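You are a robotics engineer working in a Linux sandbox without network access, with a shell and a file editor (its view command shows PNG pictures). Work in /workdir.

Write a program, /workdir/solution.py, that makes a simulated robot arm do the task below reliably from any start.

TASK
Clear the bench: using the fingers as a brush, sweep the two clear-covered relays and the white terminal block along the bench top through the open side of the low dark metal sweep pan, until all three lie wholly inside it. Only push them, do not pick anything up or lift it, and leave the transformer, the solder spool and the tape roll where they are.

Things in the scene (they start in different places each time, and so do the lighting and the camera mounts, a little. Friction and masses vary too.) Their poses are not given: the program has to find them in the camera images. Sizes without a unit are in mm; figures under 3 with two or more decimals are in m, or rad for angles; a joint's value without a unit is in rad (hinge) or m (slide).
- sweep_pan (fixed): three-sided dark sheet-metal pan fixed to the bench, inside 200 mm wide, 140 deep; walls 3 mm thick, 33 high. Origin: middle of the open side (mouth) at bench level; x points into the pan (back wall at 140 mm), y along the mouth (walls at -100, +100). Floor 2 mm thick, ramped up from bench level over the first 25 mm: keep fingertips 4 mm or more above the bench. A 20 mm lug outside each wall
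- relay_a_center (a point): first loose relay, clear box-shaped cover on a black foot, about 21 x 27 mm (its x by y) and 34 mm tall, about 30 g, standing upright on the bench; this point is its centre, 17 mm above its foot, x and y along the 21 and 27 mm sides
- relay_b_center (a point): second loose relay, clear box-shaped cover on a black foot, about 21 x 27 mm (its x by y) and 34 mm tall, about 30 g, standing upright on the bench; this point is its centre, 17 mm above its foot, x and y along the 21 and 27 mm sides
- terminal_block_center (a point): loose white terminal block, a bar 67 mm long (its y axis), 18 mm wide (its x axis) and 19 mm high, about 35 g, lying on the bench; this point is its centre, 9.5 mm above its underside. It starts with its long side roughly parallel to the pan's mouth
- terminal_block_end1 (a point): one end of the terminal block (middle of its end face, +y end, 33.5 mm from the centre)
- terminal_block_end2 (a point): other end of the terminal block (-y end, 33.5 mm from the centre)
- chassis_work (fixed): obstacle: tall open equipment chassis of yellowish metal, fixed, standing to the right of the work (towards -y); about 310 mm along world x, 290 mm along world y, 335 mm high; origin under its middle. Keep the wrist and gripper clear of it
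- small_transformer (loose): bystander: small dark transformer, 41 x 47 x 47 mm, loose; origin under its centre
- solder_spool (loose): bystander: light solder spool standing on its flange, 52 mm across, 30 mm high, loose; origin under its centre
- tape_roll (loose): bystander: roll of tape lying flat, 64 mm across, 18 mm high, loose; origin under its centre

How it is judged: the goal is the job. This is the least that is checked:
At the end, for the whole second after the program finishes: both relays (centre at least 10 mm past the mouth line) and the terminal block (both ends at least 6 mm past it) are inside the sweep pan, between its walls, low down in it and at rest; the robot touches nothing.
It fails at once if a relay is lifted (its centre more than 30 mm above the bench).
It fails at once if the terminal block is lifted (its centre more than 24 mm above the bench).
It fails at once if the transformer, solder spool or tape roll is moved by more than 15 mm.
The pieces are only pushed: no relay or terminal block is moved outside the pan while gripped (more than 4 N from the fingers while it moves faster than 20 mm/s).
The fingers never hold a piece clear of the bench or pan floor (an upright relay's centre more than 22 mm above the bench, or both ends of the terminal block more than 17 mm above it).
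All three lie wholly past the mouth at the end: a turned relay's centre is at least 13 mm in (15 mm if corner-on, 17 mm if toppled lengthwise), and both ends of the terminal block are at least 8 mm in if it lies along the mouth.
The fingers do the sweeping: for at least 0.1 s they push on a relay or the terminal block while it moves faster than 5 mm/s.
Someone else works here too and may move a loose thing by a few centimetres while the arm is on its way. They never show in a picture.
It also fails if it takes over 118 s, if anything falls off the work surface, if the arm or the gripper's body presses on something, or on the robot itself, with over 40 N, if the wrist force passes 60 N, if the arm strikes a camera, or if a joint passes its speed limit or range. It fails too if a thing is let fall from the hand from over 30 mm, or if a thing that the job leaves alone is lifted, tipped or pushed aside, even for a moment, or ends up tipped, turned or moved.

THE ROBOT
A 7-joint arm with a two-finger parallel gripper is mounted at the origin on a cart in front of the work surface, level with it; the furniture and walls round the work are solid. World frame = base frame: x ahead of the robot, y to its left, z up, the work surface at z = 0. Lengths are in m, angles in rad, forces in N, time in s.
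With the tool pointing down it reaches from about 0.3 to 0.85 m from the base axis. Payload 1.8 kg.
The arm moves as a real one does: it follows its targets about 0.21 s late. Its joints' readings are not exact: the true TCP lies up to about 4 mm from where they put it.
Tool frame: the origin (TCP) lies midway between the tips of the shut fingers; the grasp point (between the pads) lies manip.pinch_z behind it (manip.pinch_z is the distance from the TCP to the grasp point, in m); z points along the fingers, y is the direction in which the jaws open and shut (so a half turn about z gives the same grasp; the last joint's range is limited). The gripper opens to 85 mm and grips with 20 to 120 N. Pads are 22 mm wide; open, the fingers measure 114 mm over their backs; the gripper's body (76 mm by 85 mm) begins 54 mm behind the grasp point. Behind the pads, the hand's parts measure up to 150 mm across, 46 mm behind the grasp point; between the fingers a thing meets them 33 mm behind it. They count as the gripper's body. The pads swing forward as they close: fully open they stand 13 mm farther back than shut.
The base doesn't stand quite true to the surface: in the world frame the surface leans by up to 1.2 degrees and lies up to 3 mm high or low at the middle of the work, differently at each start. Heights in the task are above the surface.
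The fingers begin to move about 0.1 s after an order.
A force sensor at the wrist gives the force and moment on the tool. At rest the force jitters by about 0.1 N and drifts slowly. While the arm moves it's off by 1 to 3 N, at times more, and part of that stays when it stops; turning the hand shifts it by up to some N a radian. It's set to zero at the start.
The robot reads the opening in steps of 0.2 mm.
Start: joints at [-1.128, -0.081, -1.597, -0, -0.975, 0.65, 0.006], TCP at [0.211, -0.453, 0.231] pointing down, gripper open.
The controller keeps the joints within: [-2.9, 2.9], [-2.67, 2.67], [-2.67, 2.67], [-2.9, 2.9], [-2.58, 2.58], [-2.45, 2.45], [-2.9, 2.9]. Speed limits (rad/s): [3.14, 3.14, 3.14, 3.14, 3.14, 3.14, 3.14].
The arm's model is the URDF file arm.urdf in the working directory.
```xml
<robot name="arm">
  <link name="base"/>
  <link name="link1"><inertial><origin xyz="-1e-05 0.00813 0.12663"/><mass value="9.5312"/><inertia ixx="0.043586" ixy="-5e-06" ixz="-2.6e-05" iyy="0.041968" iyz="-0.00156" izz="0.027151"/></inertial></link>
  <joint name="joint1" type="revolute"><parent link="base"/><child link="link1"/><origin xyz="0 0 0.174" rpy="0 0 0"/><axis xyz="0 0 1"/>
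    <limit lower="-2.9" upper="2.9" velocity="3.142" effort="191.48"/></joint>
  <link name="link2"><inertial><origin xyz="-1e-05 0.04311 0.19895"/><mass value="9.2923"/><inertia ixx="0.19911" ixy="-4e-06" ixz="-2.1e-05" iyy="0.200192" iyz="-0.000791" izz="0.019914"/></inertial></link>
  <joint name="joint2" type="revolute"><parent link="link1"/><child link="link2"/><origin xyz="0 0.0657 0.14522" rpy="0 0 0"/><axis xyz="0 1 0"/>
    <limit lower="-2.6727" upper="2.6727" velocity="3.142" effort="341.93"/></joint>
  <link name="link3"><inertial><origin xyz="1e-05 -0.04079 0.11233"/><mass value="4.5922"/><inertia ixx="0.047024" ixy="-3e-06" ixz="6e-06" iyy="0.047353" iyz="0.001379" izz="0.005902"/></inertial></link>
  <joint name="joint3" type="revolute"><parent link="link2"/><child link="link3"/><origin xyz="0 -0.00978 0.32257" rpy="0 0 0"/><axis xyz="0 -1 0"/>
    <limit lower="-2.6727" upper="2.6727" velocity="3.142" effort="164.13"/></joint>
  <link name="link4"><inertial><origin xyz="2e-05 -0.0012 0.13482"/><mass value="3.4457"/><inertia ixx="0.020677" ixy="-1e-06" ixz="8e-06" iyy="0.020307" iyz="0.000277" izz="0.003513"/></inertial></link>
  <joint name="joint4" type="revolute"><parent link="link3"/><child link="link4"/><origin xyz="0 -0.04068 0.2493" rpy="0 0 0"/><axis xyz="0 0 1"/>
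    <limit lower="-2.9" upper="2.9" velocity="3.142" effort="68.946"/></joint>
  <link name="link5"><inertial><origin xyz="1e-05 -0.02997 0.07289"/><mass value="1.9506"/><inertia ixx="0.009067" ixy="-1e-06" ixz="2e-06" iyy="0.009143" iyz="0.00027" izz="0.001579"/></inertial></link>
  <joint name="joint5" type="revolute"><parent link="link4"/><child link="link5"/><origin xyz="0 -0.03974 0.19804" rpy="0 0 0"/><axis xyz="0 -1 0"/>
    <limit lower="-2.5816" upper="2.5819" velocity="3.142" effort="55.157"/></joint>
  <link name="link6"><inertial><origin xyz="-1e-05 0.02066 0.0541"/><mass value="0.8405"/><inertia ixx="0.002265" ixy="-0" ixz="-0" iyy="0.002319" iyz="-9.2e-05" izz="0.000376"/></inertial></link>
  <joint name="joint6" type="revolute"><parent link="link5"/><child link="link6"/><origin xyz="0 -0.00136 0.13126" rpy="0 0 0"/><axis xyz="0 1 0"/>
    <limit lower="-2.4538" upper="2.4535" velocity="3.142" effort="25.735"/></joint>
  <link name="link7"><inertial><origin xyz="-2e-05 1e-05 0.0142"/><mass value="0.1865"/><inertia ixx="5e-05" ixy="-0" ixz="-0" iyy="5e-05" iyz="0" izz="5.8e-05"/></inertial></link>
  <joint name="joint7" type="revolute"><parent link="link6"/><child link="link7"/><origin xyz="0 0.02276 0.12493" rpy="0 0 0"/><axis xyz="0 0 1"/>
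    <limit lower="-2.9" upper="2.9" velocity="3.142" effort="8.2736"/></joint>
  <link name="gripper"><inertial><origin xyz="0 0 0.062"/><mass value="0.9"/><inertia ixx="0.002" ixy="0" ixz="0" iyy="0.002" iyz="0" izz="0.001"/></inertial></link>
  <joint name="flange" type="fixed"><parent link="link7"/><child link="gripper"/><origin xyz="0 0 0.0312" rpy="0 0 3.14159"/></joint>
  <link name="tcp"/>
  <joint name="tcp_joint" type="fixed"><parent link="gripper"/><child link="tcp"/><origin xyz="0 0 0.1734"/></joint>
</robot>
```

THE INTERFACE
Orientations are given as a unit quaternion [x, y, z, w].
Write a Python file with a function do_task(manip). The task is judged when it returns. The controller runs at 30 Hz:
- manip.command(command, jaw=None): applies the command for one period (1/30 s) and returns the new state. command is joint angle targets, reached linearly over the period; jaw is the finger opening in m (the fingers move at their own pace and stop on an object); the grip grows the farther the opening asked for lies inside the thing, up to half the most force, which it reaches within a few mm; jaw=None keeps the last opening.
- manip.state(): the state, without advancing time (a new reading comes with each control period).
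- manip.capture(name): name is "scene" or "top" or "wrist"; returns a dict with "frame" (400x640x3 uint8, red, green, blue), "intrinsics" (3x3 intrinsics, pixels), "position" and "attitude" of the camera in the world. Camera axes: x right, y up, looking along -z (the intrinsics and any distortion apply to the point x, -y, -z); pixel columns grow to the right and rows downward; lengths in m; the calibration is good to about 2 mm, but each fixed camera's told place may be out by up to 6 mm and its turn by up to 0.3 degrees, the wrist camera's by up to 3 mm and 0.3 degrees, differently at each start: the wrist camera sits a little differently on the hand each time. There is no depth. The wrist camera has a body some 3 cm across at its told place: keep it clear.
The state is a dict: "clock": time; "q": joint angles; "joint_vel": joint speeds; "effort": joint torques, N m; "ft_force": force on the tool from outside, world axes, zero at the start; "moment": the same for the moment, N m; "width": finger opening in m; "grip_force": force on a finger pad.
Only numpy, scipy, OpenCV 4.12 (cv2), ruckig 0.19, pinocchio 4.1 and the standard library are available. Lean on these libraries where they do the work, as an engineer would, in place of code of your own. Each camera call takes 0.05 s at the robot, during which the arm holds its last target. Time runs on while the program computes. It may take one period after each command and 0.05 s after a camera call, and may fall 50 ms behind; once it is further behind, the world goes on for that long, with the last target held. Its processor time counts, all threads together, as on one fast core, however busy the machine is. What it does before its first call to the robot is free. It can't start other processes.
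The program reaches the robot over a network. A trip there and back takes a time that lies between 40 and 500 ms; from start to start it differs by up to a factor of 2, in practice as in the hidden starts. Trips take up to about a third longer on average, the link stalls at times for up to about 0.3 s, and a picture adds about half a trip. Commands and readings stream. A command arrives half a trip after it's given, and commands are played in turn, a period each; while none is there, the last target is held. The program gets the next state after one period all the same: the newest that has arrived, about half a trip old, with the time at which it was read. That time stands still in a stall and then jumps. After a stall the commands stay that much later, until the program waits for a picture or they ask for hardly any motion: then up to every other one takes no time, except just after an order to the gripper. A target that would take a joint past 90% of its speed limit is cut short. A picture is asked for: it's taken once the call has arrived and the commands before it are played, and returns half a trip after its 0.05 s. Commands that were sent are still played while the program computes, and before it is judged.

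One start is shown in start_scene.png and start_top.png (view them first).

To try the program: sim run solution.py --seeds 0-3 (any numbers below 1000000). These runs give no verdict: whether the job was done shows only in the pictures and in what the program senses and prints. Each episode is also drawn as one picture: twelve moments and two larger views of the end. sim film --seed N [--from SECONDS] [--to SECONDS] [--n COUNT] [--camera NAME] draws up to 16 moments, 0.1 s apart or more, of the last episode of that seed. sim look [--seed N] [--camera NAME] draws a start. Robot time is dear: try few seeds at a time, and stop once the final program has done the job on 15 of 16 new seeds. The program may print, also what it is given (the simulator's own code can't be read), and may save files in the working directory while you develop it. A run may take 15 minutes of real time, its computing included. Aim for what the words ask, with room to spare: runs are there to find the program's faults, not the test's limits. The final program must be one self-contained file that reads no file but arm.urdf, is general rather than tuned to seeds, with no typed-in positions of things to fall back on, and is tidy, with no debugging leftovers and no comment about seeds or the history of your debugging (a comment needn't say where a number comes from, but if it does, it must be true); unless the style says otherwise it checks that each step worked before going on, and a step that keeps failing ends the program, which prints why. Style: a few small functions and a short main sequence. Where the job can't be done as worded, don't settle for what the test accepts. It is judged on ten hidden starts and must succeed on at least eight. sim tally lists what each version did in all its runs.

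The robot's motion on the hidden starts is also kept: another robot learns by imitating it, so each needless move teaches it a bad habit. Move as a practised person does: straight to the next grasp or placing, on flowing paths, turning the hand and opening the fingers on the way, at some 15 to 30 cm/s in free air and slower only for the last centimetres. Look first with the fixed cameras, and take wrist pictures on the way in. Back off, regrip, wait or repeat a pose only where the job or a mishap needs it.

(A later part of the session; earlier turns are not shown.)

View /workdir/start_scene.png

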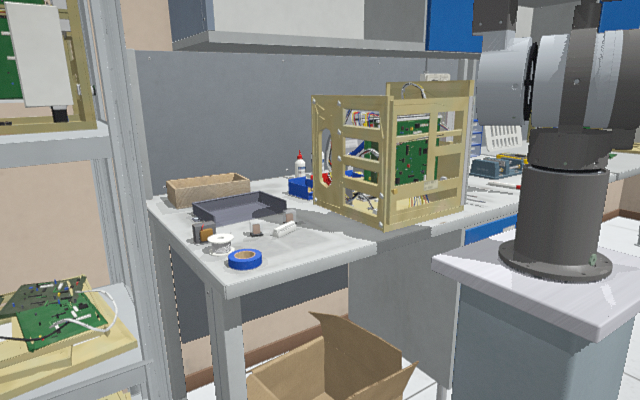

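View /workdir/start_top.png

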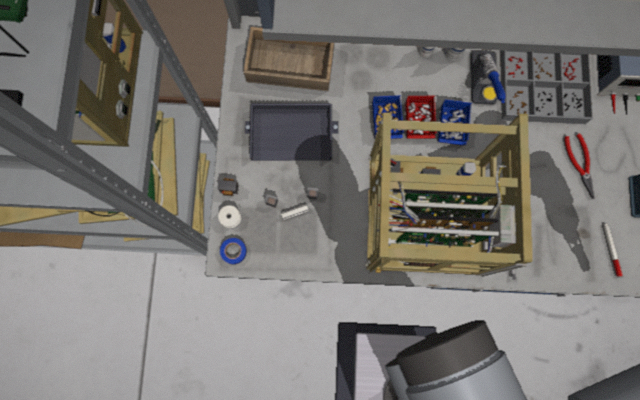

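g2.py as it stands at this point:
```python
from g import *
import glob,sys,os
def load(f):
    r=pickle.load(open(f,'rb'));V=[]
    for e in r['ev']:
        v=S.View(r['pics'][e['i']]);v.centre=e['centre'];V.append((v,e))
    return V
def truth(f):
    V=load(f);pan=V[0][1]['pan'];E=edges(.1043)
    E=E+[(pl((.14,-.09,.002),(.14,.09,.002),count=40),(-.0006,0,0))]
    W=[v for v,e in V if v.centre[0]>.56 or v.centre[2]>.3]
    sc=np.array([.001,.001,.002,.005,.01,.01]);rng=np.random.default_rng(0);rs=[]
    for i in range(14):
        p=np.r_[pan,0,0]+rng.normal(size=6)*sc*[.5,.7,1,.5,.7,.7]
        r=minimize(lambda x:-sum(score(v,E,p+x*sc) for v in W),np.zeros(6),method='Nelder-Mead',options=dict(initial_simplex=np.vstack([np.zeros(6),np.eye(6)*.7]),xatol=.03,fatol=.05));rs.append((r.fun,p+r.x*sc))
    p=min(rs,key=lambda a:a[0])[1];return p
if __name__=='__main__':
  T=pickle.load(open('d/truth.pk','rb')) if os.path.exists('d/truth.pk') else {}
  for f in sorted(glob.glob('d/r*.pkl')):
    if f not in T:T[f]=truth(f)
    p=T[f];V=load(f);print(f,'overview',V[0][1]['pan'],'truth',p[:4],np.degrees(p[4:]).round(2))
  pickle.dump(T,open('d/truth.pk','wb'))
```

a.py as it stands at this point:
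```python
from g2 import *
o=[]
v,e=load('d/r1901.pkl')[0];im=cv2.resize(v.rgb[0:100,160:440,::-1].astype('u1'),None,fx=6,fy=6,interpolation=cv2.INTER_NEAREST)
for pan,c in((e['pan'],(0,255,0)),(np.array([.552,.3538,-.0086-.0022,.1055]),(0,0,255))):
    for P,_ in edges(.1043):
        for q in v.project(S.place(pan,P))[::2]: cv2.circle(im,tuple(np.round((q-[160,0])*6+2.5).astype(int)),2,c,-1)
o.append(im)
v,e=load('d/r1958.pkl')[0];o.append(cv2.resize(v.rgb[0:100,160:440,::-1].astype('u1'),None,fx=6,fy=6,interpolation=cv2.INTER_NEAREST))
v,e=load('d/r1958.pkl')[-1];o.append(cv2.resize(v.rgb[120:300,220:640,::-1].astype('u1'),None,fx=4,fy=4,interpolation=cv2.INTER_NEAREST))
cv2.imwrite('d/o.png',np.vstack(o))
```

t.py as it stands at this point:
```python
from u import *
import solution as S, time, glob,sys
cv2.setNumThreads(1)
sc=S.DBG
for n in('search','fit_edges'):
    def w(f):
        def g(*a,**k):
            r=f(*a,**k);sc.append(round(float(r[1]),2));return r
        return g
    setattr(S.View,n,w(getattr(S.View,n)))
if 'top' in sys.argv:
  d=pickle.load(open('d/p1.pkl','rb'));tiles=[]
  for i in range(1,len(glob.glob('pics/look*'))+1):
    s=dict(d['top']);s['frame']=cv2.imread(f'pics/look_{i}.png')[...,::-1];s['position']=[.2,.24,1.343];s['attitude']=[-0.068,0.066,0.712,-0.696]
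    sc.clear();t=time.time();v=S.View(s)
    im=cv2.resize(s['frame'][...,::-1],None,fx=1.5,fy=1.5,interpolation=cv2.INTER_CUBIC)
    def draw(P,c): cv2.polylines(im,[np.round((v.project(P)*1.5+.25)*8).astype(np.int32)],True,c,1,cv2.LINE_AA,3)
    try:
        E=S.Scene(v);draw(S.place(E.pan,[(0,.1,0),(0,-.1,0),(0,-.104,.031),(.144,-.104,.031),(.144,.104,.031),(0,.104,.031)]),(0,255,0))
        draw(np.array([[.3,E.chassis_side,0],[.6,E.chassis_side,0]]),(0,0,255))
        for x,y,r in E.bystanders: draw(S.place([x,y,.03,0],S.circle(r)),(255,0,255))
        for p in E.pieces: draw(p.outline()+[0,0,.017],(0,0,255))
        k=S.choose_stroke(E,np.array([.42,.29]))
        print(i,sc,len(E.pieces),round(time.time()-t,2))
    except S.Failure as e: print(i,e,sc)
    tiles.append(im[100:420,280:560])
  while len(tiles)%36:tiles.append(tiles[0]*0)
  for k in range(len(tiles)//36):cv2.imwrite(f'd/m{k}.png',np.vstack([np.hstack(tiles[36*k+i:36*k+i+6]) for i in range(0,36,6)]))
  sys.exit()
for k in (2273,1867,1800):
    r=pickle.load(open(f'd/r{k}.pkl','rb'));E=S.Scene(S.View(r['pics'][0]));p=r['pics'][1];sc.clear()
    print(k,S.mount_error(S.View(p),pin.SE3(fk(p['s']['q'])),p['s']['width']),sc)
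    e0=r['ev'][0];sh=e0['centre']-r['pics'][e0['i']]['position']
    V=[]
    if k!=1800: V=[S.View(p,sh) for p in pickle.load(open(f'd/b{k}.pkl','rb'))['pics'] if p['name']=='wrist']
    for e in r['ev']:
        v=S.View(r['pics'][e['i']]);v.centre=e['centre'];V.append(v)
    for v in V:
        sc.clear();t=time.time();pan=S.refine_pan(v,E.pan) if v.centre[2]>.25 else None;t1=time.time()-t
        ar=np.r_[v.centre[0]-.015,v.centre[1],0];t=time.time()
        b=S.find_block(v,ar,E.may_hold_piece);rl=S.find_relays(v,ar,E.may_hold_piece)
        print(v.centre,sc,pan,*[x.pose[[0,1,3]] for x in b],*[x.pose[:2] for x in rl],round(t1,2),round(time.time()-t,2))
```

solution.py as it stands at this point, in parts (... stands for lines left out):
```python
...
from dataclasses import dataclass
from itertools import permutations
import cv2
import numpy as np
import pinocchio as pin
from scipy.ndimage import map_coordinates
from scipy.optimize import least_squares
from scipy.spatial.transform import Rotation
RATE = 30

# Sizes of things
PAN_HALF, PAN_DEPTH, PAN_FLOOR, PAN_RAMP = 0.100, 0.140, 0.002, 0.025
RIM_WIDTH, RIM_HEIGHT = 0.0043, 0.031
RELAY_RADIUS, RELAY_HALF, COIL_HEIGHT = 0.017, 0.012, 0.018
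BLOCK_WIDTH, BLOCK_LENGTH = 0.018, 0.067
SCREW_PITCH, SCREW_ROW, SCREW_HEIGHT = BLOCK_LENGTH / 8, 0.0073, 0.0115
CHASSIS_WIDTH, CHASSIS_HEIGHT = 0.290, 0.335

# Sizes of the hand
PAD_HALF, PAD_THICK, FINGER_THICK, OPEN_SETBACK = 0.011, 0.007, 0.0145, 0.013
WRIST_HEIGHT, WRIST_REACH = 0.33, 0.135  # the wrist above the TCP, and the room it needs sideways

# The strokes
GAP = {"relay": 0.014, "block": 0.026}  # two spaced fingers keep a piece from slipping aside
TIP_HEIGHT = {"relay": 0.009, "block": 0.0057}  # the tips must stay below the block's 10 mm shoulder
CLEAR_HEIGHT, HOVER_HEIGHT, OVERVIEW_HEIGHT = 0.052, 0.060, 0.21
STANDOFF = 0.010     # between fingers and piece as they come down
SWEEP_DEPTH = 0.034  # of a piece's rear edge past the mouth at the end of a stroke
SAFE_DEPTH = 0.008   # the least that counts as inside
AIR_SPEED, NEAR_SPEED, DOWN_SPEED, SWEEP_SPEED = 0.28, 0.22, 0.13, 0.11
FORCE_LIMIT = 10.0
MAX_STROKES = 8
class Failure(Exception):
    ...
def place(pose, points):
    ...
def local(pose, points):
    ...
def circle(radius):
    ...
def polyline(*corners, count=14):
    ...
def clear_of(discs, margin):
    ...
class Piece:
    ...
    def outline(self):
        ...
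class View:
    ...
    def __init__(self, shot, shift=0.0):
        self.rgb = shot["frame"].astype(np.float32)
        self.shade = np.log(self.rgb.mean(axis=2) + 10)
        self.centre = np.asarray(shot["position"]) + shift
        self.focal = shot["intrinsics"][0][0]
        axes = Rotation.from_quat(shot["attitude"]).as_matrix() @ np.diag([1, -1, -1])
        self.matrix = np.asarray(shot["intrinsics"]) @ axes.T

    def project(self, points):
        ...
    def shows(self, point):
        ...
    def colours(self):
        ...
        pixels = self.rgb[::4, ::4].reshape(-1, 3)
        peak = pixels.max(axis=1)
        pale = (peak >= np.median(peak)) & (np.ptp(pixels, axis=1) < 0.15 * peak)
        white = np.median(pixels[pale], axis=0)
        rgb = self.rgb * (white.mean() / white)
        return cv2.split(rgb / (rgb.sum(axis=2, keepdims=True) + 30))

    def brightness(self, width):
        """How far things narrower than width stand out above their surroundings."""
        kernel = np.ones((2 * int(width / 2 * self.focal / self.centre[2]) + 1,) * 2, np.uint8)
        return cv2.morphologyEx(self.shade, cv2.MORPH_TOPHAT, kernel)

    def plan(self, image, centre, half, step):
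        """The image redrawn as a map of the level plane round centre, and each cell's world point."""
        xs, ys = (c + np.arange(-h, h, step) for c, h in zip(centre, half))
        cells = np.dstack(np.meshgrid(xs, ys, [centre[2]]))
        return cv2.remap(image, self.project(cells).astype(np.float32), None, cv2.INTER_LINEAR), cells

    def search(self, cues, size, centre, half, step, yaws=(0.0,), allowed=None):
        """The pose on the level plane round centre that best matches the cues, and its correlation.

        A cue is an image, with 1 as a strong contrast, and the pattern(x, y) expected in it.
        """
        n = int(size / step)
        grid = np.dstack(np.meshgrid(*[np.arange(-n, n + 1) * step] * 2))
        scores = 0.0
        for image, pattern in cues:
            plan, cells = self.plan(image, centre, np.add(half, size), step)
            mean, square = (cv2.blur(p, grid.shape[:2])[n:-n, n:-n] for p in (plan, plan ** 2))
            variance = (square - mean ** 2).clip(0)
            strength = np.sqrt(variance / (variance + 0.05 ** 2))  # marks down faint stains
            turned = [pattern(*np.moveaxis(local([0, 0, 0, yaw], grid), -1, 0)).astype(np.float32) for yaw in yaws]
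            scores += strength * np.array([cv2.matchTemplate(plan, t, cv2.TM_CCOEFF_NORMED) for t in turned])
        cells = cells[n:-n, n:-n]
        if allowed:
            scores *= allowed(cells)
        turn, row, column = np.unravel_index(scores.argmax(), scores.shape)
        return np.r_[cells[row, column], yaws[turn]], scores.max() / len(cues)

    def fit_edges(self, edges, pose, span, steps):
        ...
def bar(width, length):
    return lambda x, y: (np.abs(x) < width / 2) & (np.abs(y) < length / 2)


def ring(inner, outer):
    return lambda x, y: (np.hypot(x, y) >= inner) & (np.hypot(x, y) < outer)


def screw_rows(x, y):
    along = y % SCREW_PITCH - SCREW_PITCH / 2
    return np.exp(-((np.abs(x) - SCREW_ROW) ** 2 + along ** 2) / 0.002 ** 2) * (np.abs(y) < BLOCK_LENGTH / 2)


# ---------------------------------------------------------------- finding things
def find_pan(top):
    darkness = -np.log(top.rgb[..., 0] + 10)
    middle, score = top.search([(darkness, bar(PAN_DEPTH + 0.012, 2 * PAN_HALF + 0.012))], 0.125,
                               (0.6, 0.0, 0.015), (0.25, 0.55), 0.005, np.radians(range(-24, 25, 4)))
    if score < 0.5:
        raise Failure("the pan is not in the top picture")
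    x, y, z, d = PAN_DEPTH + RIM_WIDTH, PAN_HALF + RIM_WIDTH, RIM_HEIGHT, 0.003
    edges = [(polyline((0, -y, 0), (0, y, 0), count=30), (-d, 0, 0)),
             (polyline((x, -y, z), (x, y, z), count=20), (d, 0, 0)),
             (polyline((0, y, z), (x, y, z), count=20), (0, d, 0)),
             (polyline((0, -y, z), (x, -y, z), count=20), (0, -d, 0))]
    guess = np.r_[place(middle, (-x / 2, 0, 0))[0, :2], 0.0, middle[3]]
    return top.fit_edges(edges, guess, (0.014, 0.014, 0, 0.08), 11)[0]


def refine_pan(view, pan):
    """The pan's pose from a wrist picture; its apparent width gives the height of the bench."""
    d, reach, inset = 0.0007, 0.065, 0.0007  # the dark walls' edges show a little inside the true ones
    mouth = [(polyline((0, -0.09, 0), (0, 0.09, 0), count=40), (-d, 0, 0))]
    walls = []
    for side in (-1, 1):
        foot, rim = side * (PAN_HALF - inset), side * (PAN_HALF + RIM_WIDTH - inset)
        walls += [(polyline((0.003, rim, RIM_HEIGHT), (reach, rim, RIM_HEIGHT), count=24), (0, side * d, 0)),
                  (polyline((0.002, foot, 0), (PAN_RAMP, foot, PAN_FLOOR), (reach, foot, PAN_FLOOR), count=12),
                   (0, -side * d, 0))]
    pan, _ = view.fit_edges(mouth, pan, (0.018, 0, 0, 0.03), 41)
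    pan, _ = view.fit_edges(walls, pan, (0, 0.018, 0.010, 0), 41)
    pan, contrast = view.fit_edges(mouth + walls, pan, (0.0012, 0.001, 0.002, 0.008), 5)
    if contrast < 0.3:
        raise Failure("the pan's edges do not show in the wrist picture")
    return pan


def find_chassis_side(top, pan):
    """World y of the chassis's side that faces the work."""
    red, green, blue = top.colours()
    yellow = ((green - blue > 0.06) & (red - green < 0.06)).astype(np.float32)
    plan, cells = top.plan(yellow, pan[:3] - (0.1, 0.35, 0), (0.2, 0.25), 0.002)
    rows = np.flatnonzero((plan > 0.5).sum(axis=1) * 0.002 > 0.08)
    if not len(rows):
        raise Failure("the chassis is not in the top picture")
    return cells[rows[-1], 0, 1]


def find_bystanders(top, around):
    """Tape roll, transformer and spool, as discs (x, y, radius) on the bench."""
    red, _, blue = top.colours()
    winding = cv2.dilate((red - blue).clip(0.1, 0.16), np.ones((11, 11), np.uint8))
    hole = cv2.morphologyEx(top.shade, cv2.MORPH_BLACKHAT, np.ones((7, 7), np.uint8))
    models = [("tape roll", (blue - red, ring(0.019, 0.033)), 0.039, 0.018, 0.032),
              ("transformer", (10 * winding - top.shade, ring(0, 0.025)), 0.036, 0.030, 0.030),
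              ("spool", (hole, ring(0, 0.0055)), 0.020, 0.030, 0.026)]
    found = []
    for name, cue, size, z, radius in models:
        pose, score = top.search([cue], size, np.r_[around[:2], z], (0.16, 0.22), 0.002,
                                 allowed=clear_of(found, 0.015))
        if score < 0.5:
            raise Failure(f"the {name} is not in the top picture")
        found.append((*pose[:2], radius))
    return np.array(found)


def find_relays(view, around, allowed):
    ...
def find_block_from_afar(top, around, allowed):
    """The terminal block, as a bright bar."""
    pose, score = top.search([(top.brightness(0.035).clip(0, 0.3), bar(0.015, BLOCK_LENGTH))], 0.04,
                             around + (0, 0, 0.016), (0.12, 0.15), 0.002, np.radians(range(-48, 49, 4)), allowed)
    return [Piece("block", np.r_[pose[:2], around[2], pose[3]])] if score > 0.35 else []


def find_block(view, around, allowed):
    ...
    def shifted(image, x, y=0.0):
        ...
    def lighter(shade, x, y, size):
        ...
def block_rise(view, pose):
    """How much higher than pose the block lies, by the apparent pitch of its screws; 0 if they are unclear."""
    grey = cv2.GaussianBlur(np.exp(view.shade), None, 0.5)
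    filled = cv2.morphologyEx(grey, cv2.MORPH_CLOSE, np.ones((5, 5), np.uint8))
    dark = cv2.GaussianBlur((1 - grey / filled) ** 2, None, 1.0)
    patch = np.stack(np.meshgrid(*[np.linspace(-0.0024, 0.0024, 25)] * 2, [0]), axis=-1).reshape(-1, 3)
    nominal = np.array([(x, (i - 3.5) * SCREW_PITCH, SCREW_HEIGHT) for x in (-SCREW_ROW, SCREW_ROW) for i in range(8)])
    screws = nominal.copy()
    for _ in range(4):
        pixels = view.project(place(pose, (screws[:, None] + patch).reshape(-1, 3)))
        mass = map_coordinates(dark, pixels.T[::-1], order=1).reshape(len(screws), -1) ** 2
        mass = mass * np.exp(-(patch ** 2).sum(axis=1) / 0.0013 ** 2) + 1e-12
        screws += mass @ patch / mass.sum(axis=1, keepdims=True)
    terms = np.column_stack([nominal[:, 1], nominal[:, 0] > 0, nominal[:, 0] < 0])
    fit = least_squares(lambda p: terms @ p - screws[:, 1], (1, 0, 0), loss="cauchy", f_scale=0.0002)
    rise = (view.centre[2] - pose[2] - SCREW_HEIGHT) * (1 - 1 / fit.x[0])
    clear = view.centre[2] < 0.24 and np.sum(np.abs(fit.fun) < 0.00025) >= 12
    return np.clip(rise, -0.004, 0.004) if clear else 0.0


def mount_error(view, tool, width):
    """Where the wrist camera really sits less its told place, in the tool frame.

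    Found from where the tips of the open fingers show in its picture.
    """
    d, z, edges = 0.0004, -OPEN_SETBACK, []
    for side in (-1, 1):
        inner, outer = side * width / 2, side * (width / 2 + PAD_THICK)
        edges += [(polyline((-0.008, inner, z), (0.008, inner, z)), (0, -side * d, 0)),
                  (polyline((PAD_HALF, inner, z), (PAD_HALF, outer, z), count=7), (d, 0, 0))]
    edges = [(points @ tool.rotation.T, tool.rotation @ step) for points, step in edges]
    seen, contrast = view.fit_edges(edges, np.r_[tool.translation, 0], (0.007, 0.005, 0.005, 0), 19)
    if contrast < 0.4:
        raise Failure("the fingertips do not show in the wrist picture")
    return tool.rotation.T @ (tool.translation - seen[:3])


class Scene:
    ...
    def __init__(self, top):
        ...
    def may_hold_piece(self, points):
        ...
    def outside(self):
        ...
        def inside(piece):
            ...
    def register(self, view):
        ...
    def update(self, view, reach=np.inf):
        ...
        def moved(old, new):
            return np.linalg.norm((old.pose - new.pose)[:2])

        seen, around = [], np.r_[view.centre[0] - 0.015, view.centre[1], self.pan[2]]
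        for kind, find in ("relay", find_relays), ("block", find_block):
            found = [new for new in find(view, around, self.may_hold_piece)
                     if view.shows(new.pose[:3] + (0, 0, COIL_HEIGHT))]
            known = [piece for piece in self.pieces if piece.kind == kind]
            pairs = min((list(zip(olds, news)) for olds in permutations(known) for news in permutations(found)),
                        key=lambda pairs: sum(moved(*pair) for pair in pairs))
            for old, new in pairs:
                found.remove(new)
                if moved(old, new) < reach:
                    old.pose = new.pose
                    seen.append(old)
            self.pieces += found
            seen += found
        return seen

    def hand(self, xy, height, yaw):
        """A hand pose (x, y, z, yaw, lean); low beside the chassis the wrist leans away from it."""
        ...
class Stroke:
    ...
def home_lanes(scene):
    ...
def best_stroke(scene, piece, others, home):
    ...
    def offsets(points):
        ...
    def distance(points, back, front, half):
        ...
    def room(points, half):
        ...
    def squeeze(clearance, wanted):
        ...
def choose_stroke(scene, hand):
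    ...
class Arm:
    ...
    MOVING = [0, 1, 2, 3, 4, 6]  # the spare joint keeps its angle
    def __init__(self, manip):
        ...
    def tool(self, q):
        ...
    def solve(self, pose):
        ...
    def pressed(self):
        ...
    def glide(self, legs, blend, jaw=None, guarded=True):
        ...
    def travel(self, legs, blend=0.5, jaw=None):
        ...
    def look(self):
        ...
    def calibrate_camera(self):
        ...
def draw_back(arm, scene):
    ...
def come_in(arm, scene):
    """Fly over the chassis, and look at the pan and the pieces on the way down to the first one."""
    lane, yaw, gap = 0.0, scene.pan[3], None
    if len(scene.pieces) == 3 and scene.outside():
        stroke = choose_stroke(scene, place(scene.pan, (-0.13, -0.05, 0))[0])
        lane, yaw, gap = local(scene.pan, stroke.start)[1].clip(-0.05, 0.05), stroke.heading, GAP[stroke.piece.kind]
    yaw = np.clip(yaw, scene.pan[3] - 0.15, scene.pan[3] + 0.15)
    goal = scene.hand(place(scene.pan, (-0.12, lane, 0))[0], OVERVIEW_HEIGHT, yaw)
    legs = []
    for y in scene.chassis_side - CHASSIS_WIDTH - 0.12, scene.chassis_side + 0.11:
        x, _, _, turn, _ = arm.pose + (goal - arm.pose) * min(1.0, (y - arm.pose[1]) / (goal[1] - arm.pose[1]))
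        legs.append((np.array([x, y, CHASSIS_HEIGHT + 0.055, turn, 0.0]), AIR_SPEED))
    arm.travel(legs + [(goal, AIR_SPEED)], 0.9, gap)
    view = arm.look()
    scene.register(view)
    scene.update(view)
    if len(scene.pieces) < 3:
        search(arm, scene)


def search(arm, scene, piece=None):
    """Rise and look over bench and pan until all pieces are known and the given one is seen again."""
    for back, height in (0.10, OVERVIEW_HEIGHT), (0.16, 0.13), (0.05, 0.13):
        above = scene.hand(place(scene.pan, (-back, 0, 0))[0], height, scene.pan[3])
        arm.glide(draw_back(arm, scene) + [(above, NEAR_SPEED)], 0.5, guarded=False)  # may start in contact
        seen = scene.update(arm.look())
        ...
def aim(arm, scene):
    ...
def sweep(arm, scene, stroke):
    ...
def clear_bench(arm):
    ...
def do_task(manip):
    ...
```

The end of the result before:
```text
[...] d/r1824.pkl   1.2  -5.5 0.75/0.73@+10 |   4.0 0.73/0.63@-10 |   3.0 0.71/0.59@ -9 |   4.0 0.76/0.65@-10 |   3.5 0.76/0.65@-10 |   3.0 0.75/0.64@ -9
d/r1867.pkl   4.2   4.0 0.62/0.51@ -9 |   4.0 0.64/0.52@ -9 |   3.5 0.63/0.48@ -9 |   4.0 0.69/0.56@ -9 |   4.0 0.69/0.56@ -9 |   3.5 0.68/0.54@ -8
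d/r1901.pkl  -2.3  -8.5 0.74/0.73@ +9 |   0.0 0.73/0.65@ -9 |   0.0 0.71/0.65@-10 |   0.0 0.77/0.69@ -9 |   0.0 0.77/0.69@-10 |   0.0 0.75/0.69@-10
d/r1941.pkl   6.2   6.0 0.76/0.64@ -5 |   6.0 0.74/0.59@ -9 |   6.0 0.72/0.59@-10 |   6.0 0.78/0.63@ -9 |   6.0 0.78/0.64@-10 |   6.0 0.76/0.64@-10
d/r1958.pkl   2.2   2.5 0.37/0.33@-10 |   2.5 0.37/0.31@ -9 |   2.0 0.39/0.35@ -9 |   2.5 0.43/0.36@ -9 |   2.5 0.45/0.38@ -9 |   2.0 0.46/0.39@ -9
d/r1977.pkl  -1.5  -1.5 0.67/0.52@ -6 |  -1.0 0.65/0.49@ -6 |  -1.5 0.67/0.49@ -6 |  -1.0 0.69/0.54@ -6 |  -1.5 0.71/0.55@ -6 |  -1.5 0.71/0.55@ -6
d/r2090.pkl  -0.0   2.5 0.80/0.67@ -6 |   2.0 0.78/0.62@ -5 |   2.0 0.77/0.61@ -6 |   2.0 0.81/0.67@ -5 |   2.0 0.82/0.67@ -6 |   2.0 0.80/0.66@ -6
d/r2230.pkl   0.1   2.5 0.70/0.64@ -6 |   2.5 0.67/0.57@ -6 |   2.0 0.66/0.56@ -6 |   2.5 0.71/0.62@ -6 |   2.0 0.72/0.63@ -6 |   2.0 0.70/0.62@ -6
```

```bash
cd /workdir; cat > p.py <<'E'
from g2 import *
def model(kind,inner=.0985,inset=.0007):
    d,reach=.0007,.065;W=[]
    for s in(-1,1):
        foot,rim=s*(.1-inset),s*(.1043-inset)
        W+=[(pl((.003,rim,.031),(reach,rim,.031),count=30),(0,s*d,0)),(pl((.002,foot,0),(.025,foot,.002),(reach,foot,.002),count=10),(0,-s*d,0))]
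        W+=[(pl((.005,s*inner,.031),(reach,s*inner,.031),count=20),(0,s*d,0))]
        if kind in(0,2,3):W+=[(pl((0,s*.1025,.003),(0,s*.1025,.028),count=12),(-d,s*d/2,0))]
        if kind in(1,2):W+=[(pl((.005,rim+s*.005,.031),(reach,rim+s*.005,.031),count=15),(0,-s*.002,0))]
        if kind in(3,4):W+=[(pl((.003,rim-s*.0085,.031),(.05,rim-s*.0085,.031),count=15),(0,s*.0105,0))]
    return W
def land(v,pan,W):
    L,Dk=(np.vstack([P+sg*np.array(st) for P,st in W]) for sg in(1,-1))
    ys=np.arange(-.012,.012,.0004);zs=np.arange(-.014,.018,.0005)
    Y,Z=np.meshgrid(ys,zs);n=np.array([-np.sin(pan[3]),np.cos(pan[3])])
    poses=np.stack([pan[0]+n[0]*Y,pan[1]+n[1]*Y,Z,Y*0+pan[3]],-1).reshape(-1,4)
    a,b=(mc(v.shade,v.project(S.place(poses,x)).T[::-1],order=1,cval=np.nan) for x in(L,Dk))
    c=np.nansum(np.tanh((a-b)/.3),0).reshape(Y.shape).max(1)/164
    i=c.argmax()
    return f"{zs[i]*1e3:5.1f} {c[i]:.2f} {c[i]-c[zs<zs[i]-.0035].max():.2f} {c[i]-c[zs>zs[i]+.0035].max():.2f}"
for f in sorted(glob.glob('d/r*.pkl')):
    v,e=load(f)[0]
    if v.centre[2]<.3:continue
    print(f,'%5.1f'%(e['pan'][2]*1e3),' | '.join(land(v,e['pan'],model(k)) for k in range(5)))
E
python3 p.py
```

```text
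d/r1800.pkl   1.1   1.0 0.86 0.16 0.15 |   1.0 0.72 0.24 0.14 |   1.0 0.86 0.24 0.15 |   1.0 1.04 0.26 0.15 |   1.0 0.90 0.27 0.14
d/r1824.pkl   1.2   3.5 0.81 0.12 0.15 |   3.5 0.67 0.18 0.14 |   3.5 0.81 0.19 0.15 |   3.5 0.97 0.20 0.15 |   3.5 0.83 0.20 0.14
d/r1867.pkl   4.2   4.0 0.78 0.15 0.19 |   4.0 0.63 0.16 0.19 |   4.0 0.78 0.19 0.19 |   4.0 0.88 0.16 0.19 |   4.0 0.74 0.15 0.19
d/r1901.pkl  -2.3   0.5 0.81 0.07 0.18 |   0.5 0.67 0.10 0.19 |   0.5 0.81 0.10 0.19 |   0.5 0.98 0.10 0.18 |   0.5 0.83 0.10 0.18
d/r1941.pkl   6.2   6.0 0.83 0.15 0.15 |   6.0 0.68 0.21 0.16 |   6.0 0.83 0.22 0.16 |   6.0 1.00 0.26 0.15 |   6.0 0.85 0.26 0.15
d/r1958.pkl   2.2   2.5 0.54 0.09 0.14 |   2.5 0.40 0.04 0.13 |   2.5 0.53 0.07 0.15 |   2.5 0.63 0.06 0.11 |   2.5 0.50 0.04 0.08
d/r1977.pkl  -1.5  -1.5 0.80 0.18 0.19 |  -1.5 0.65 0.24 0.19 |  -1.5 0.80 0.25 0.19 |  -1.5 0.98 0.26 0.19 |  -1.5 0.83 0.25 0.19
d/r2090.pkl  -0.0   2.5 0.86 0.13 0.17 |   2.5 0.72 0.13 0.18 |   2.5 0.86 0.13 0.18 |   2.5 1.03 0.13 0.17 |   2.5 0.89 0.13 0.17
d/r2230.pkl   0.1   2.5 0.78 0.08 0.18 |   2.5 0.63 0.13 0.17 |   2.5 0.78 0.14 0.17 |   2.5 0.94 0.15 0.19 |   2.5 0.79 0.15 0.18
```

```bash
cd /workdir; python3 - <<'E'
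s=open('solution.py').read()
def rep(a,b):
    global s
    assert a in s,a
    s=s.replace(a,b)
def cut(a,b,new):
    global s
    i=s.index(a);j=s.index(b,i);s=s[:i]+new+s[j:]
cut("    def brightness(self","    def plan(","")
cut("    def search(self","def bar(",'''    def match(self, image, pattern, size, centre, half, step, yaws=(0.0,), allowed=None):
        """The pose on the level plane round centre where pattern(x, y) best fits the image, and its correlation."""
        n = int(size / step)
        grid = np.dstack(np.meshgrid(*[np.arange(-n, n + 1) * step] * 2))
        plan, cells = self.plan(image, centre, np.add(half, size), step)
        cells = cells[n:-n, n:-n]
        turned = [pattern(*np.moveaxis(local([0, 0, 0, yaw], grid), -1, 0)).astype(np.float32) for yaw in yaws]
        scores = np.array([cv2.matchTemplate(plan, template, cv2.TM_CCOEFF_NORMED) for template in turned])
        mean, square = (cv2.blur(p, grid.shape[:2])[n:-n, n:-n] for p in (plan, plan ** 2))
        variance = (square - mean ** 2).clip(0)
        scores *= np.sqrt(variance / (variance + 0.05 ** 2))  # marks down faint stains
        if allowed:
            scores *= allowed(cells)
        turn, row, column = np.unravel_index(scores.argmax(), scores.shape)
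        return np.r_[cells[row, column], yaws[turn]], scores.max()

    def fit_edges(self, edges, pose, span, counts, upward=0.0):
        """The pose within span that lays the edges best on the picture, and their mean contrast.

        An edge is a row of points and a short step towards its lighter side. The span is tried at
        counts values along each axis, then more finely; upward is a bonus per metre of height.
        """
        light, dark = (np.vstack([points + sign * np.array(step) for points, step in edges]) for sign in (1, -1))
        span, counts = np.array(span), np.array(counts)
        for _ in range(3):
            axes = [np.linspace(-s, s, count) for s, count in zip(span, counts)]
            poses = pose + np.stack(np.meshgrid(*axes), axis=-1).reshape(-1, 4)
            a, b = (map_coordinates(self.shade, self.project(place(poses, side)).T[::-1], order=1, cval=np.nan)
                    for side in (light, dark))
            contrast = np.nan_to_num(np.tanh((a - b) / 0.35)).mean(axis=0)
            best = np.argmax(contrast + upward * poses[:, 2])
            pose, span, counts = poses[best], 2 * span / (counts - 1).clip(1), counts.clip(1, 5)
        return pose, contrast[best]


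''')
cut("def screw_rows","# ------","")
rep('''top.search([(darkness, bar(PAN_DEPTH + 0.012, 2 * PAN_HALF + 0.012))], 0.125,
                               (0.6''','''top.match(darkness, bar(PAN_DEPTH + 0.012, 2 * PAN_HALF + 0.012), 0.125,
                              (0.6''')
rep("(0.014, 0.014, 0, 0.08), 11)","(0.014, 0.014, 0, 0.08), (11, 11, 1, 11))")
cut("def refine_pan","def find_chassis_side",'''def refine_pan(view, pan):
    """The pan's pose from a wrist picture; its apparent width gives the height of the bench."""
    d, reach, inset = 0.0007, 0.065, 0.0007  # the dark walls' edges show a little inside the true ones

    def on_rim(y, count):
        return polyline((0.004, y, RIM_HEIGHT), (reach, y, RIM_HEIGHT), count=count)

    mouth = [(polyline((0, -0.09, 0), (0, 0.09, 0), count=40), (-d, 0, 0))]
    walls = []
    for side in (-1, 1):
        foot, rim = side * (PAN_HALF - inset), side * (PAN_HALF + RIM_WIDTH - inset)
        front = side * (PAN_HALF + 0.0025)
        walls += [(on_rim(rim, 30), (0, side * d, 0)),
                  (on_rim(rim - side * 0.005, 20), (0, side * d, 0)),       # the rolled rim's inner edge
                  (on_rim(rim + side * 0.005, 15), (0, -side * 0.002, 0)),  # and no further edge beyond it
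                  (polyline((0, front, 0.003), (0, front, 0.028), count=12), (-d, side * d / 2, 0)),
                  (polyline((0.002, foot, 0), (PAN_RAMP, foot, PAN_FLOOR), (reach, foot, PAN_FLOOR), count=10),
                   (0, -side * d, 0))]
    pan, _ = view.fit_edges(mouth, pan, (0.018, 0, 0, 0.03), (51, 1, 1, 21))
    # Shadows along the walls can only make the pan look narrower, and so lower, than it is.
    pan, _ = view.fit_edges(walls, pan, (0, 0.016, 0.009, 0), (1, 71, 21, 1), upward=4.0)
    pan, contrast = view.fit_edges(mouth + walls, pan, (0.001, 0.0006, 0.001, 0.005), (5, 3, 3, 3))
    if contrast < 0.25:
        raise Failure("the pan's edges do not show in the wrist picture")
    return pan


''')
rep('''("tape roll", (blue - red, ring(0.019, 0.033)),''','''("tape roll", blue - red, ring(0.019, 0.033),''')
rep('''(10 * winding - top.shade, ring(0, 0.025)),''','''10 * winding - top.shade, ring(0, 0.025),''')
rep('''(hole, ring(0, 0.0055)),''','''hole, ring(0, 0.0055),''')
rep("for name, cue, size","for name, image, pattern, size")
rep('''top.search([cue], size, np.r_[around[:2], z], (0.16, 0.22), 0.002,
                                 allowed''','''top.match(image, pattern, size, np.r_[around[:2], z], (0.16, 0.22), 0.002,
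                                allowed''')
cut("    pose, score = top.search([(top.brightness","    return [Piece(\"block\", np.r_[pose",'''    bright = cv2.morphologyEx(top.shade, cv2.MORPH_TOPHAT, np.ones((15, 15), np.uint8)).clip(0, 0.3)
    pose, score = top.match(bright, bar(0.015, BLOCK_LENGTH), 0.04, around + (0, 0, 0.016), (0.12, 0.15), 0.002,
                            np.radians(range(-48, 49, 4)), allowed)
''')
rep('''        self.focal = shot["intrinsics"][0][0]\n''','')
rep("(0.007, 0.005, 0.005, 0), 19)","(0.007, 0.005, 0.005, 0), (21, 17, 13, 1))")
rep("return np.clip(rise, -0.004, 0.004) if clear else 0.0","return rise if clear else 0.0")
rep('''            self.pieces += found
            seen += found
''','''            self.pieces += found
            seen += found
        for piece in set(seen) & set(self.outside()):
            if abs(piece.pose[2] - self.pan[2]) > MAX_SLOPE:
                self.pan[2] = piece.pose[2]  # the close look at the block outweighs the far one at the pan
''')
rep("CHASSIS_WIDTH, CHASSIS_HEIGHT = 0.290, 0.335\n","CHASSIS_WIDTH, CHASSIS_HEIGHT = 0.290, 0.335\nMAX_SLOPE = 0.006  # more than the bench can rise or fall between the pieces and the pan\n")
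s=s.replace("MAX_SLOPE","MAX_RISE").replace("def search(","def look_around(").replace(" search(arm"," look_around(arm")
open('solution.py','w').write(s)
E
sed -i "s/('search','fit_edges')/('match','fit_edges')/; s/^sc=S.DBG/sc=[]/" t.py
cat > t3.py <<'E'
from g2 import *
import time
for f in sorted(glob.glob('d/r*.pkl')):
    r=pickle.load(open(f,'rb'));E=S.Scene(S.View(r['pics'][0]));v,e=load(f)[0];p=r['pics'][1]
    if v.centre[2]<.3:continue
    t=time.time();pan=S.refine_pan(v,E.pan);t=time.time()-t
    print(f,pan,e['pan'],round(t,2),S.mount_error(S.View(p),pin.SE3(fk(p['s']['q'])),p['s']['width'])*1e3)
E
python3 t3.py; python3 t.py top | awk '{print $(NF-1)}' | sort | uniq -c
cat solution.py wrap.txt > dev.py; sim run dev.py --seeds 8,11,15,23,31,32,34 2>&1 | grep -v drawn
```

```text
d/r1800.pkl [0.5416 0.3358 0.0016 0.0593] [0.5419 0.3359 0.0011 0.0583] 0.08 [2.2156 0.8366 2.273 ]
d/r1824.pkl [ 0.564   0.3502  0.0036 -0.016 ] [ 0.5643  0.3505  0.0012 -0.0124] 0.06 [-0.0741  0.1586  0.0004]
d/r1867.pkl [ 0.5482  0.3361  0.0041 -0.0613] [ 0.5482  0.3363  0.0043 -0.0643] 0.07 [4.5003 0.3591 0.5358]
d/r1901.pkl [0.5506 0.3551 0.0002 0.1069] [ 0.5509  0.3555 -0.0023  0.1055] 0.07 [2.7659 1.8662 1.8507]
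d/r1941.pkl [ 0.56    0.3535  0.0059 -0.0262] [ 0.5599  0.3536  0.0063 -0.0263] 0.06 [2.2932 1.8273 2.0354]
d/r1958.pkl [0.5478 0.3418 0.0025 0.0478] [0.548  0.3419 0.0022 0.0464] 0.06 [2.1013 0.7698 2.2493]
d/r1977.pkl [ 0.5708  0.3366 -0.0013  0.1073] [ 0.5709  0.3367 -0.0015  0.1073] 0.06 [ 2.8142 -0.4344  1.195 ]
d/r2090.pkl [0.5542 0.3384 0.0023 0.01  ] [ 0.5544  0.3388 -0.      0.008 ] 0.06 [2.1387 0.0045 3.5001]
d/r2230.pkl [ 0.5684  0.3431  0.0023 -0.0578] [ 0.5687  0.3434  0.0001 -0.0608] 0.08 [ 1.8289  0.8574 -1.474 ]
     36 3
seed 8: ran (27.45 s, 1.01 s of it while the program computed)
  peaks (forces smoothed over 0.04 s; joint_speed as a share of its limit): {'wrist_N': 1.47, 'joint_speed': 0.26}; upsets: ['relay_a was moved 16 mm at 8.5 s']
  printed:
    pan [5.503e-01 3.550e-01 2.000e-04 1.069e-01] shift [-0.4  5.   0.2 -0.8] side 0.141
    t=7.2 r*[-129   -6] r*[-117   46] b*[-80 -73]z0.2 a-10
    t=9.5 r*[-117    6] r*[-116   45] b*[-79 -73]z1.2 a-10
      sweep block to [ 54. -30.] head 24 cost 0.27 from hand [1. 0.] lean 3.6 mount [2.8 1.9 1.9]
    t=12.9 r [-117    6] r [-116   45] b*[ 46 -28]z2.8 a18
    t=15.4 r*[-119    6] r*[-117   47] b [ 46 -28]z2.8 a18
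      sweep relay to [48. 30.] head 14 cost 0.34 from hand [-2. -0.] lean 0.0 mount [2.8 1.9 1.9]
    t=18.9 r*[41 35] r [-117   47] b*[ 53 -27]z2.9 a18
    t=21.3 r [41 35] r*[-118   46] b [ 53 -27]z2.9 a18
      sweep relay to [48. 65.] head 13 cost 0.78 from hand [-1. -0.] lean 0.0 mount [2.8 1.9 1.9]
    t=24.8 r*[48 35] r*[41 68] b*[ 47 -11]z0.2 a18
    all three pieces are in the pan
    log 1901
seed 11: ran (27.02 s, 0.92 s of it while the program computed)
  peaks (forces smoothed over 0.04 s; joint_speed as a share of its limit): {'wrist_N': 1.52, 'joint_speed': 0.27}
  printed:
    pan [ 0.5435  0.3411 -0.0016 -0.0723] shift [ 9.   3.2 -1.6  1.5] side 0.141
    t=7.1 r*[-83  42] r*[-114  -64] b*[-57  -7]z-1.6 a16
    t=9.7 r*[-82  40] r*[-113  -63] b*[-57  -7]z-2.2 a16
      sweep relay to [ 46. -60.] head -3 cost 0.09 from hand [1. 1.] lean 0.0 mount [ 5.   0.  -0.1]
    t=13.2 r [-82  40] r*[ 40 -60] b [-57  -7]z-2.2 a16
    t=15.6 r*[-82  43] r*[ 46 -60] b*[-58  -6]z-0.5 a16
      sweep block to [45.  0.] head -1 cost 0.03 from hand [-1.  2.] lean 0.0 mount [ 5.   0.  -0.1]
    t=18.7 r [-82  43] r*[ 47 -60] b*[40 -1]z2.1 a4
    t=21.1 r*[-83  44] r [ 47 -60] b [40 -1]z2.1 a4
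      sweep relay to [48. 60.] head 3 cost 0.07 from hand [-1.  1.] lean 0.0 mount [ 5.   0.  -0.1]
    t=24.3 r*[43 62] r [ 47 -60] b [40 -1]z2.1 a4
    all three pieces are in the pan
    log 1725
seed 15: ran (27.41 s, 0.88 s of it while the program computed)
  peaks (forces smoothed over 0.04 s; joint_speed as a share of its limit): {'wrist_N': 1.46, 'joint_speed': 0.26}
  printed:
    pan [ 0.5622  0.3516  0.0014 -0.0726] shift [-0.8 -2.1  1.4  5.3] side 0.14
    t=7.0 r*[-114  -12] r*[-99 -91] b*[-111   47]z1.4 a24
    t=9.4 r*[-112  -13] r*[-98 -91] b*[-109   47]z4.1 a20
      sweep relay to [ 51. -45.] head 13 cost 0.25 from hand [ 1. -1.] lean 2.5 mount [2.  3.6 2.7]
    t=12.9 r [-112  -13] r*[ 46 -47] b [-109   47]z4.1 a20
    t=15.3 r*[-113  -12] r [ 46 -47] b*[-110   47]z4.0 a20
      sweep relay to [47. -5.] head -2 cost 0.08 from hand [-1.  1.] lean 0.0 mount [2.  3.6 2.7]
    t=18.8 r*[41 -2] r*[ 53 -46] b [-110   47]z4.0 a20
    t=21.1 r [41 -2] r [ 53 -46] b*[-111   48]z2.1 a24
      sweep block to [44. 50.] head -3 cost 0.16 from hand [-5.  1.] lean 0.0 mount [2.  3.6 2.7]
    t=24.7 r*[47 -2] r*[ 52 -45] b*[37 47]z4.8 a0
    all three pieces are in the pan
    log 1806
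seed 23: ran (26.13 s, 1.07 s of it while the program computed)
  peaks (forces smoothed over 0.04 s; joint_speed as a share of its limit): {'wrist_N': 1.57, 'joint_speed': 0.26}; upsets: ['relay_a was moved 27 mm at 6.0 s']
  printed:
    pan [ 0.5624  0.3456  0.0036 -0.0533] shift [-4.2  7.   3.6  4.5] side 0.142
    t=6.7 r*[-96 -66] r*[-125   58] b*[-95 -15]z3.6 a-1
    t=9.0 r*[-96 -66] r*[-123   58] b*[-93 -16]z4.4 a-1
      sweep block to [47.  0.] head 3 cost 0.2 from hand [ 1. -0.] lean 0.0 mount [2.9 0.6 3.7]
    t=12.1 r [-96 -66] r [-123   58] b*[41  4]z6.7 a7
    t=14.6 r*[-95 -66] r*[-123   57] b [41  4]z6.7 a7
      sweep relay to [ 47. -60.] head -1 cost 0.03 from hand [ 0. -1.] lean 0.0 mount [2.9 0.6 3.7]
    t=17.7 r*[ 41 -57] r [-123   57] b*[47  6]z6.6 a7
    t=20.1 r [ 41 -57] r*[-125   59] b [47  6]z6.6 a7
      sweep relay to [46. 60.] head -3 cost 0.06 from hand [-1.  3.] lean 0.0 mount [2.9 0.6 3.7]
    t=23.4 r*[ 46 -58] r*[39 62] b*[47  3]z7.7 a7
    all three pieces are in the pan
    log 1792
seed 31: ran (27.39 s, 0.91 s of it while the program computed)
  peaks (forces smoothed over 0.04 s; joint_speed as a share of its limit): {'wrist_N': 18.1, 'joint_speed': 0.25}; upsets: ['relay_a was moved 18 mm at 6.5 s']
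  printed:
    pan [0.5702 0.3298 0.0061 0.0295] shift [-10.5  -4.5   6.1   1.5] side 0.136
    t=6.5 r*[-83   3] r*[-100   60] b*[-107  -61]z6.1 a-22
    t=8.5 r*[-82   2] r*[-99  76] b*[-106  -62]z6.1 a-22
      sweep block to [ 47. -45.] head 8 cost 0.06 from hand [ 0. -1.] lean 1.9 mount [ 0.5 -1.3  1.7]
    t=11.9 r [-82   2] r [-99  76] b*[ 43 -40]z8.6 a6
    t=14.1 r*[-82   4] r*[-98  78] b [ 43 -40]z8.6 a6
      sweep relay to [47. 15.] head 6 cost 0.07 from hand [0. 2.] lean 0.0 mount [ 0.5 -1.3  1.7]
    t=17.1 r [47 15] r [-98  78] b*[ 46 -41]z9.1 a6
    the stroke on a relay went astray; looking again
    t=19.4 r*[47  9] r*[-99  79] b*[ 45 -41]z6.1 a6
    t=21.7 r [47  9] r*[-100   80] b [ 45 -41]z6.1 a6
      sweep relay to [49. 55.] head -8 cost 0.15 from hand [-1.  1.] lean 0.0 mount [ 0.5 -1.3  1.7]
    t=24.8 r*[48 10] r*[42 59] b*[ 44 -33]z9.0 a6
    all three pieces are in the pan
    log 1495
seed 32: ran (26.36 s, 0.99 s of it while the program computed)
  peaks (forces smoothed over 0.04 s; joint_speed as a share of its limit): {'wrist_N': 1.62, 'joint_speed': 0.26}
  printed:
    pan [0.5718 0.3471 0.0045 0.1511] shift [ -2.4 -10.1   4.5  -4.5] side 0.139
    t=6.6 r*[-126   71] r*[-134  -55] b*[-102   14]z4.5 a-9
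    t=9.0 r*[-126   69] r*[-134  -56] b*[-102   13]z4.3 a-9
      sweep relay to [ 46. -60.] head 7 cost 0.02 from hand [-1. -1.] lean 1.1 mount [2.2 1.2 2. ]
    t=12.6 r [-126   69] r*[ 41 -66] b [-102   13]z4.3 a-9
    t=14.9 r*[-126   71] r [ 41 -66] b*[-103   14]z4.5 a-9
      sweep block to [46.  0.] head 3 cost 0.05 from hand [-1.  1.] lean 0.0 mount [2.2 1.2 2. ]
    t=18.0 r [-126   71] r*[ 47 -65] b*[41  2]z7.9 a-5
    t=20.3 r*[-128   72] r [ 47 -65] b [41  2]z7.9 a-5
      sweep relay to [47. 60.] head 5 cost 0.06 from hand [-2.  1.] lean 0.0 mount [2.2 1.2 2. ]
    t=23.7 r*[41 58] r*[ 46 -65] b*[47 -1]z7.5 a-5
    all three pieces are in the pan
    log 1870
seed 34: ran (26.35 s, 1.04 s of it while the program computed)
  peaks (forces smoothed over 0.04 s; joint_speed as a share of its limit): {'wrist_N': 1.58, 'joint_speed': 0.27}
  printed:
    pan [ 5.392e-01  3.517e-01 -4.000e-04  7.660e-02] shift [ 3.2  6.1 -0.4  6.8] side 0.138
    t=7.1 r*[-86   2] r*[-93 -62] b*[-65  42]z-0.4 a20
    t=9.3 r*[-85   1] r*[-93 -62] b*[-64  41]z0.3 a20
      sweep relay to [ 46. -60.] head 5 cost 0.01 from hand [0. 1.] lean 0.0 mount [4.1 2.1 1.6]
    t=12.7 r [-85   1] r*[ 41 -59] b [-64  41]z0.3 a20
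    t=15.1 r*[-85   2] r [ 41 -59] b*[-64  41]z0.2 a20
      sweep relay to [ 49. -20.] head -5 cost 0.94 from hand [-0.  1.] lean 0.0 mount [4.1 2.1 1.6]
    t=18.3 r*[ 43 -24] r*[ 47 -59] b [-64  41]z0.2 a20
    t=20.5 r [ 43 -24] r [ 47 -59] b*[-56  42]z0.4 a44
      sweep block to [44. 45.] head 6 cost 0.02 from hand [-4.  1.] lean 0.0 mount [4.1 2.1 1.6]
    t=23.6 r*[ 48 -24] r*[ 46 -60] b*[39 40]z1.9 a-0
    all three pieces are in the pan
    log 2121
7 run
```

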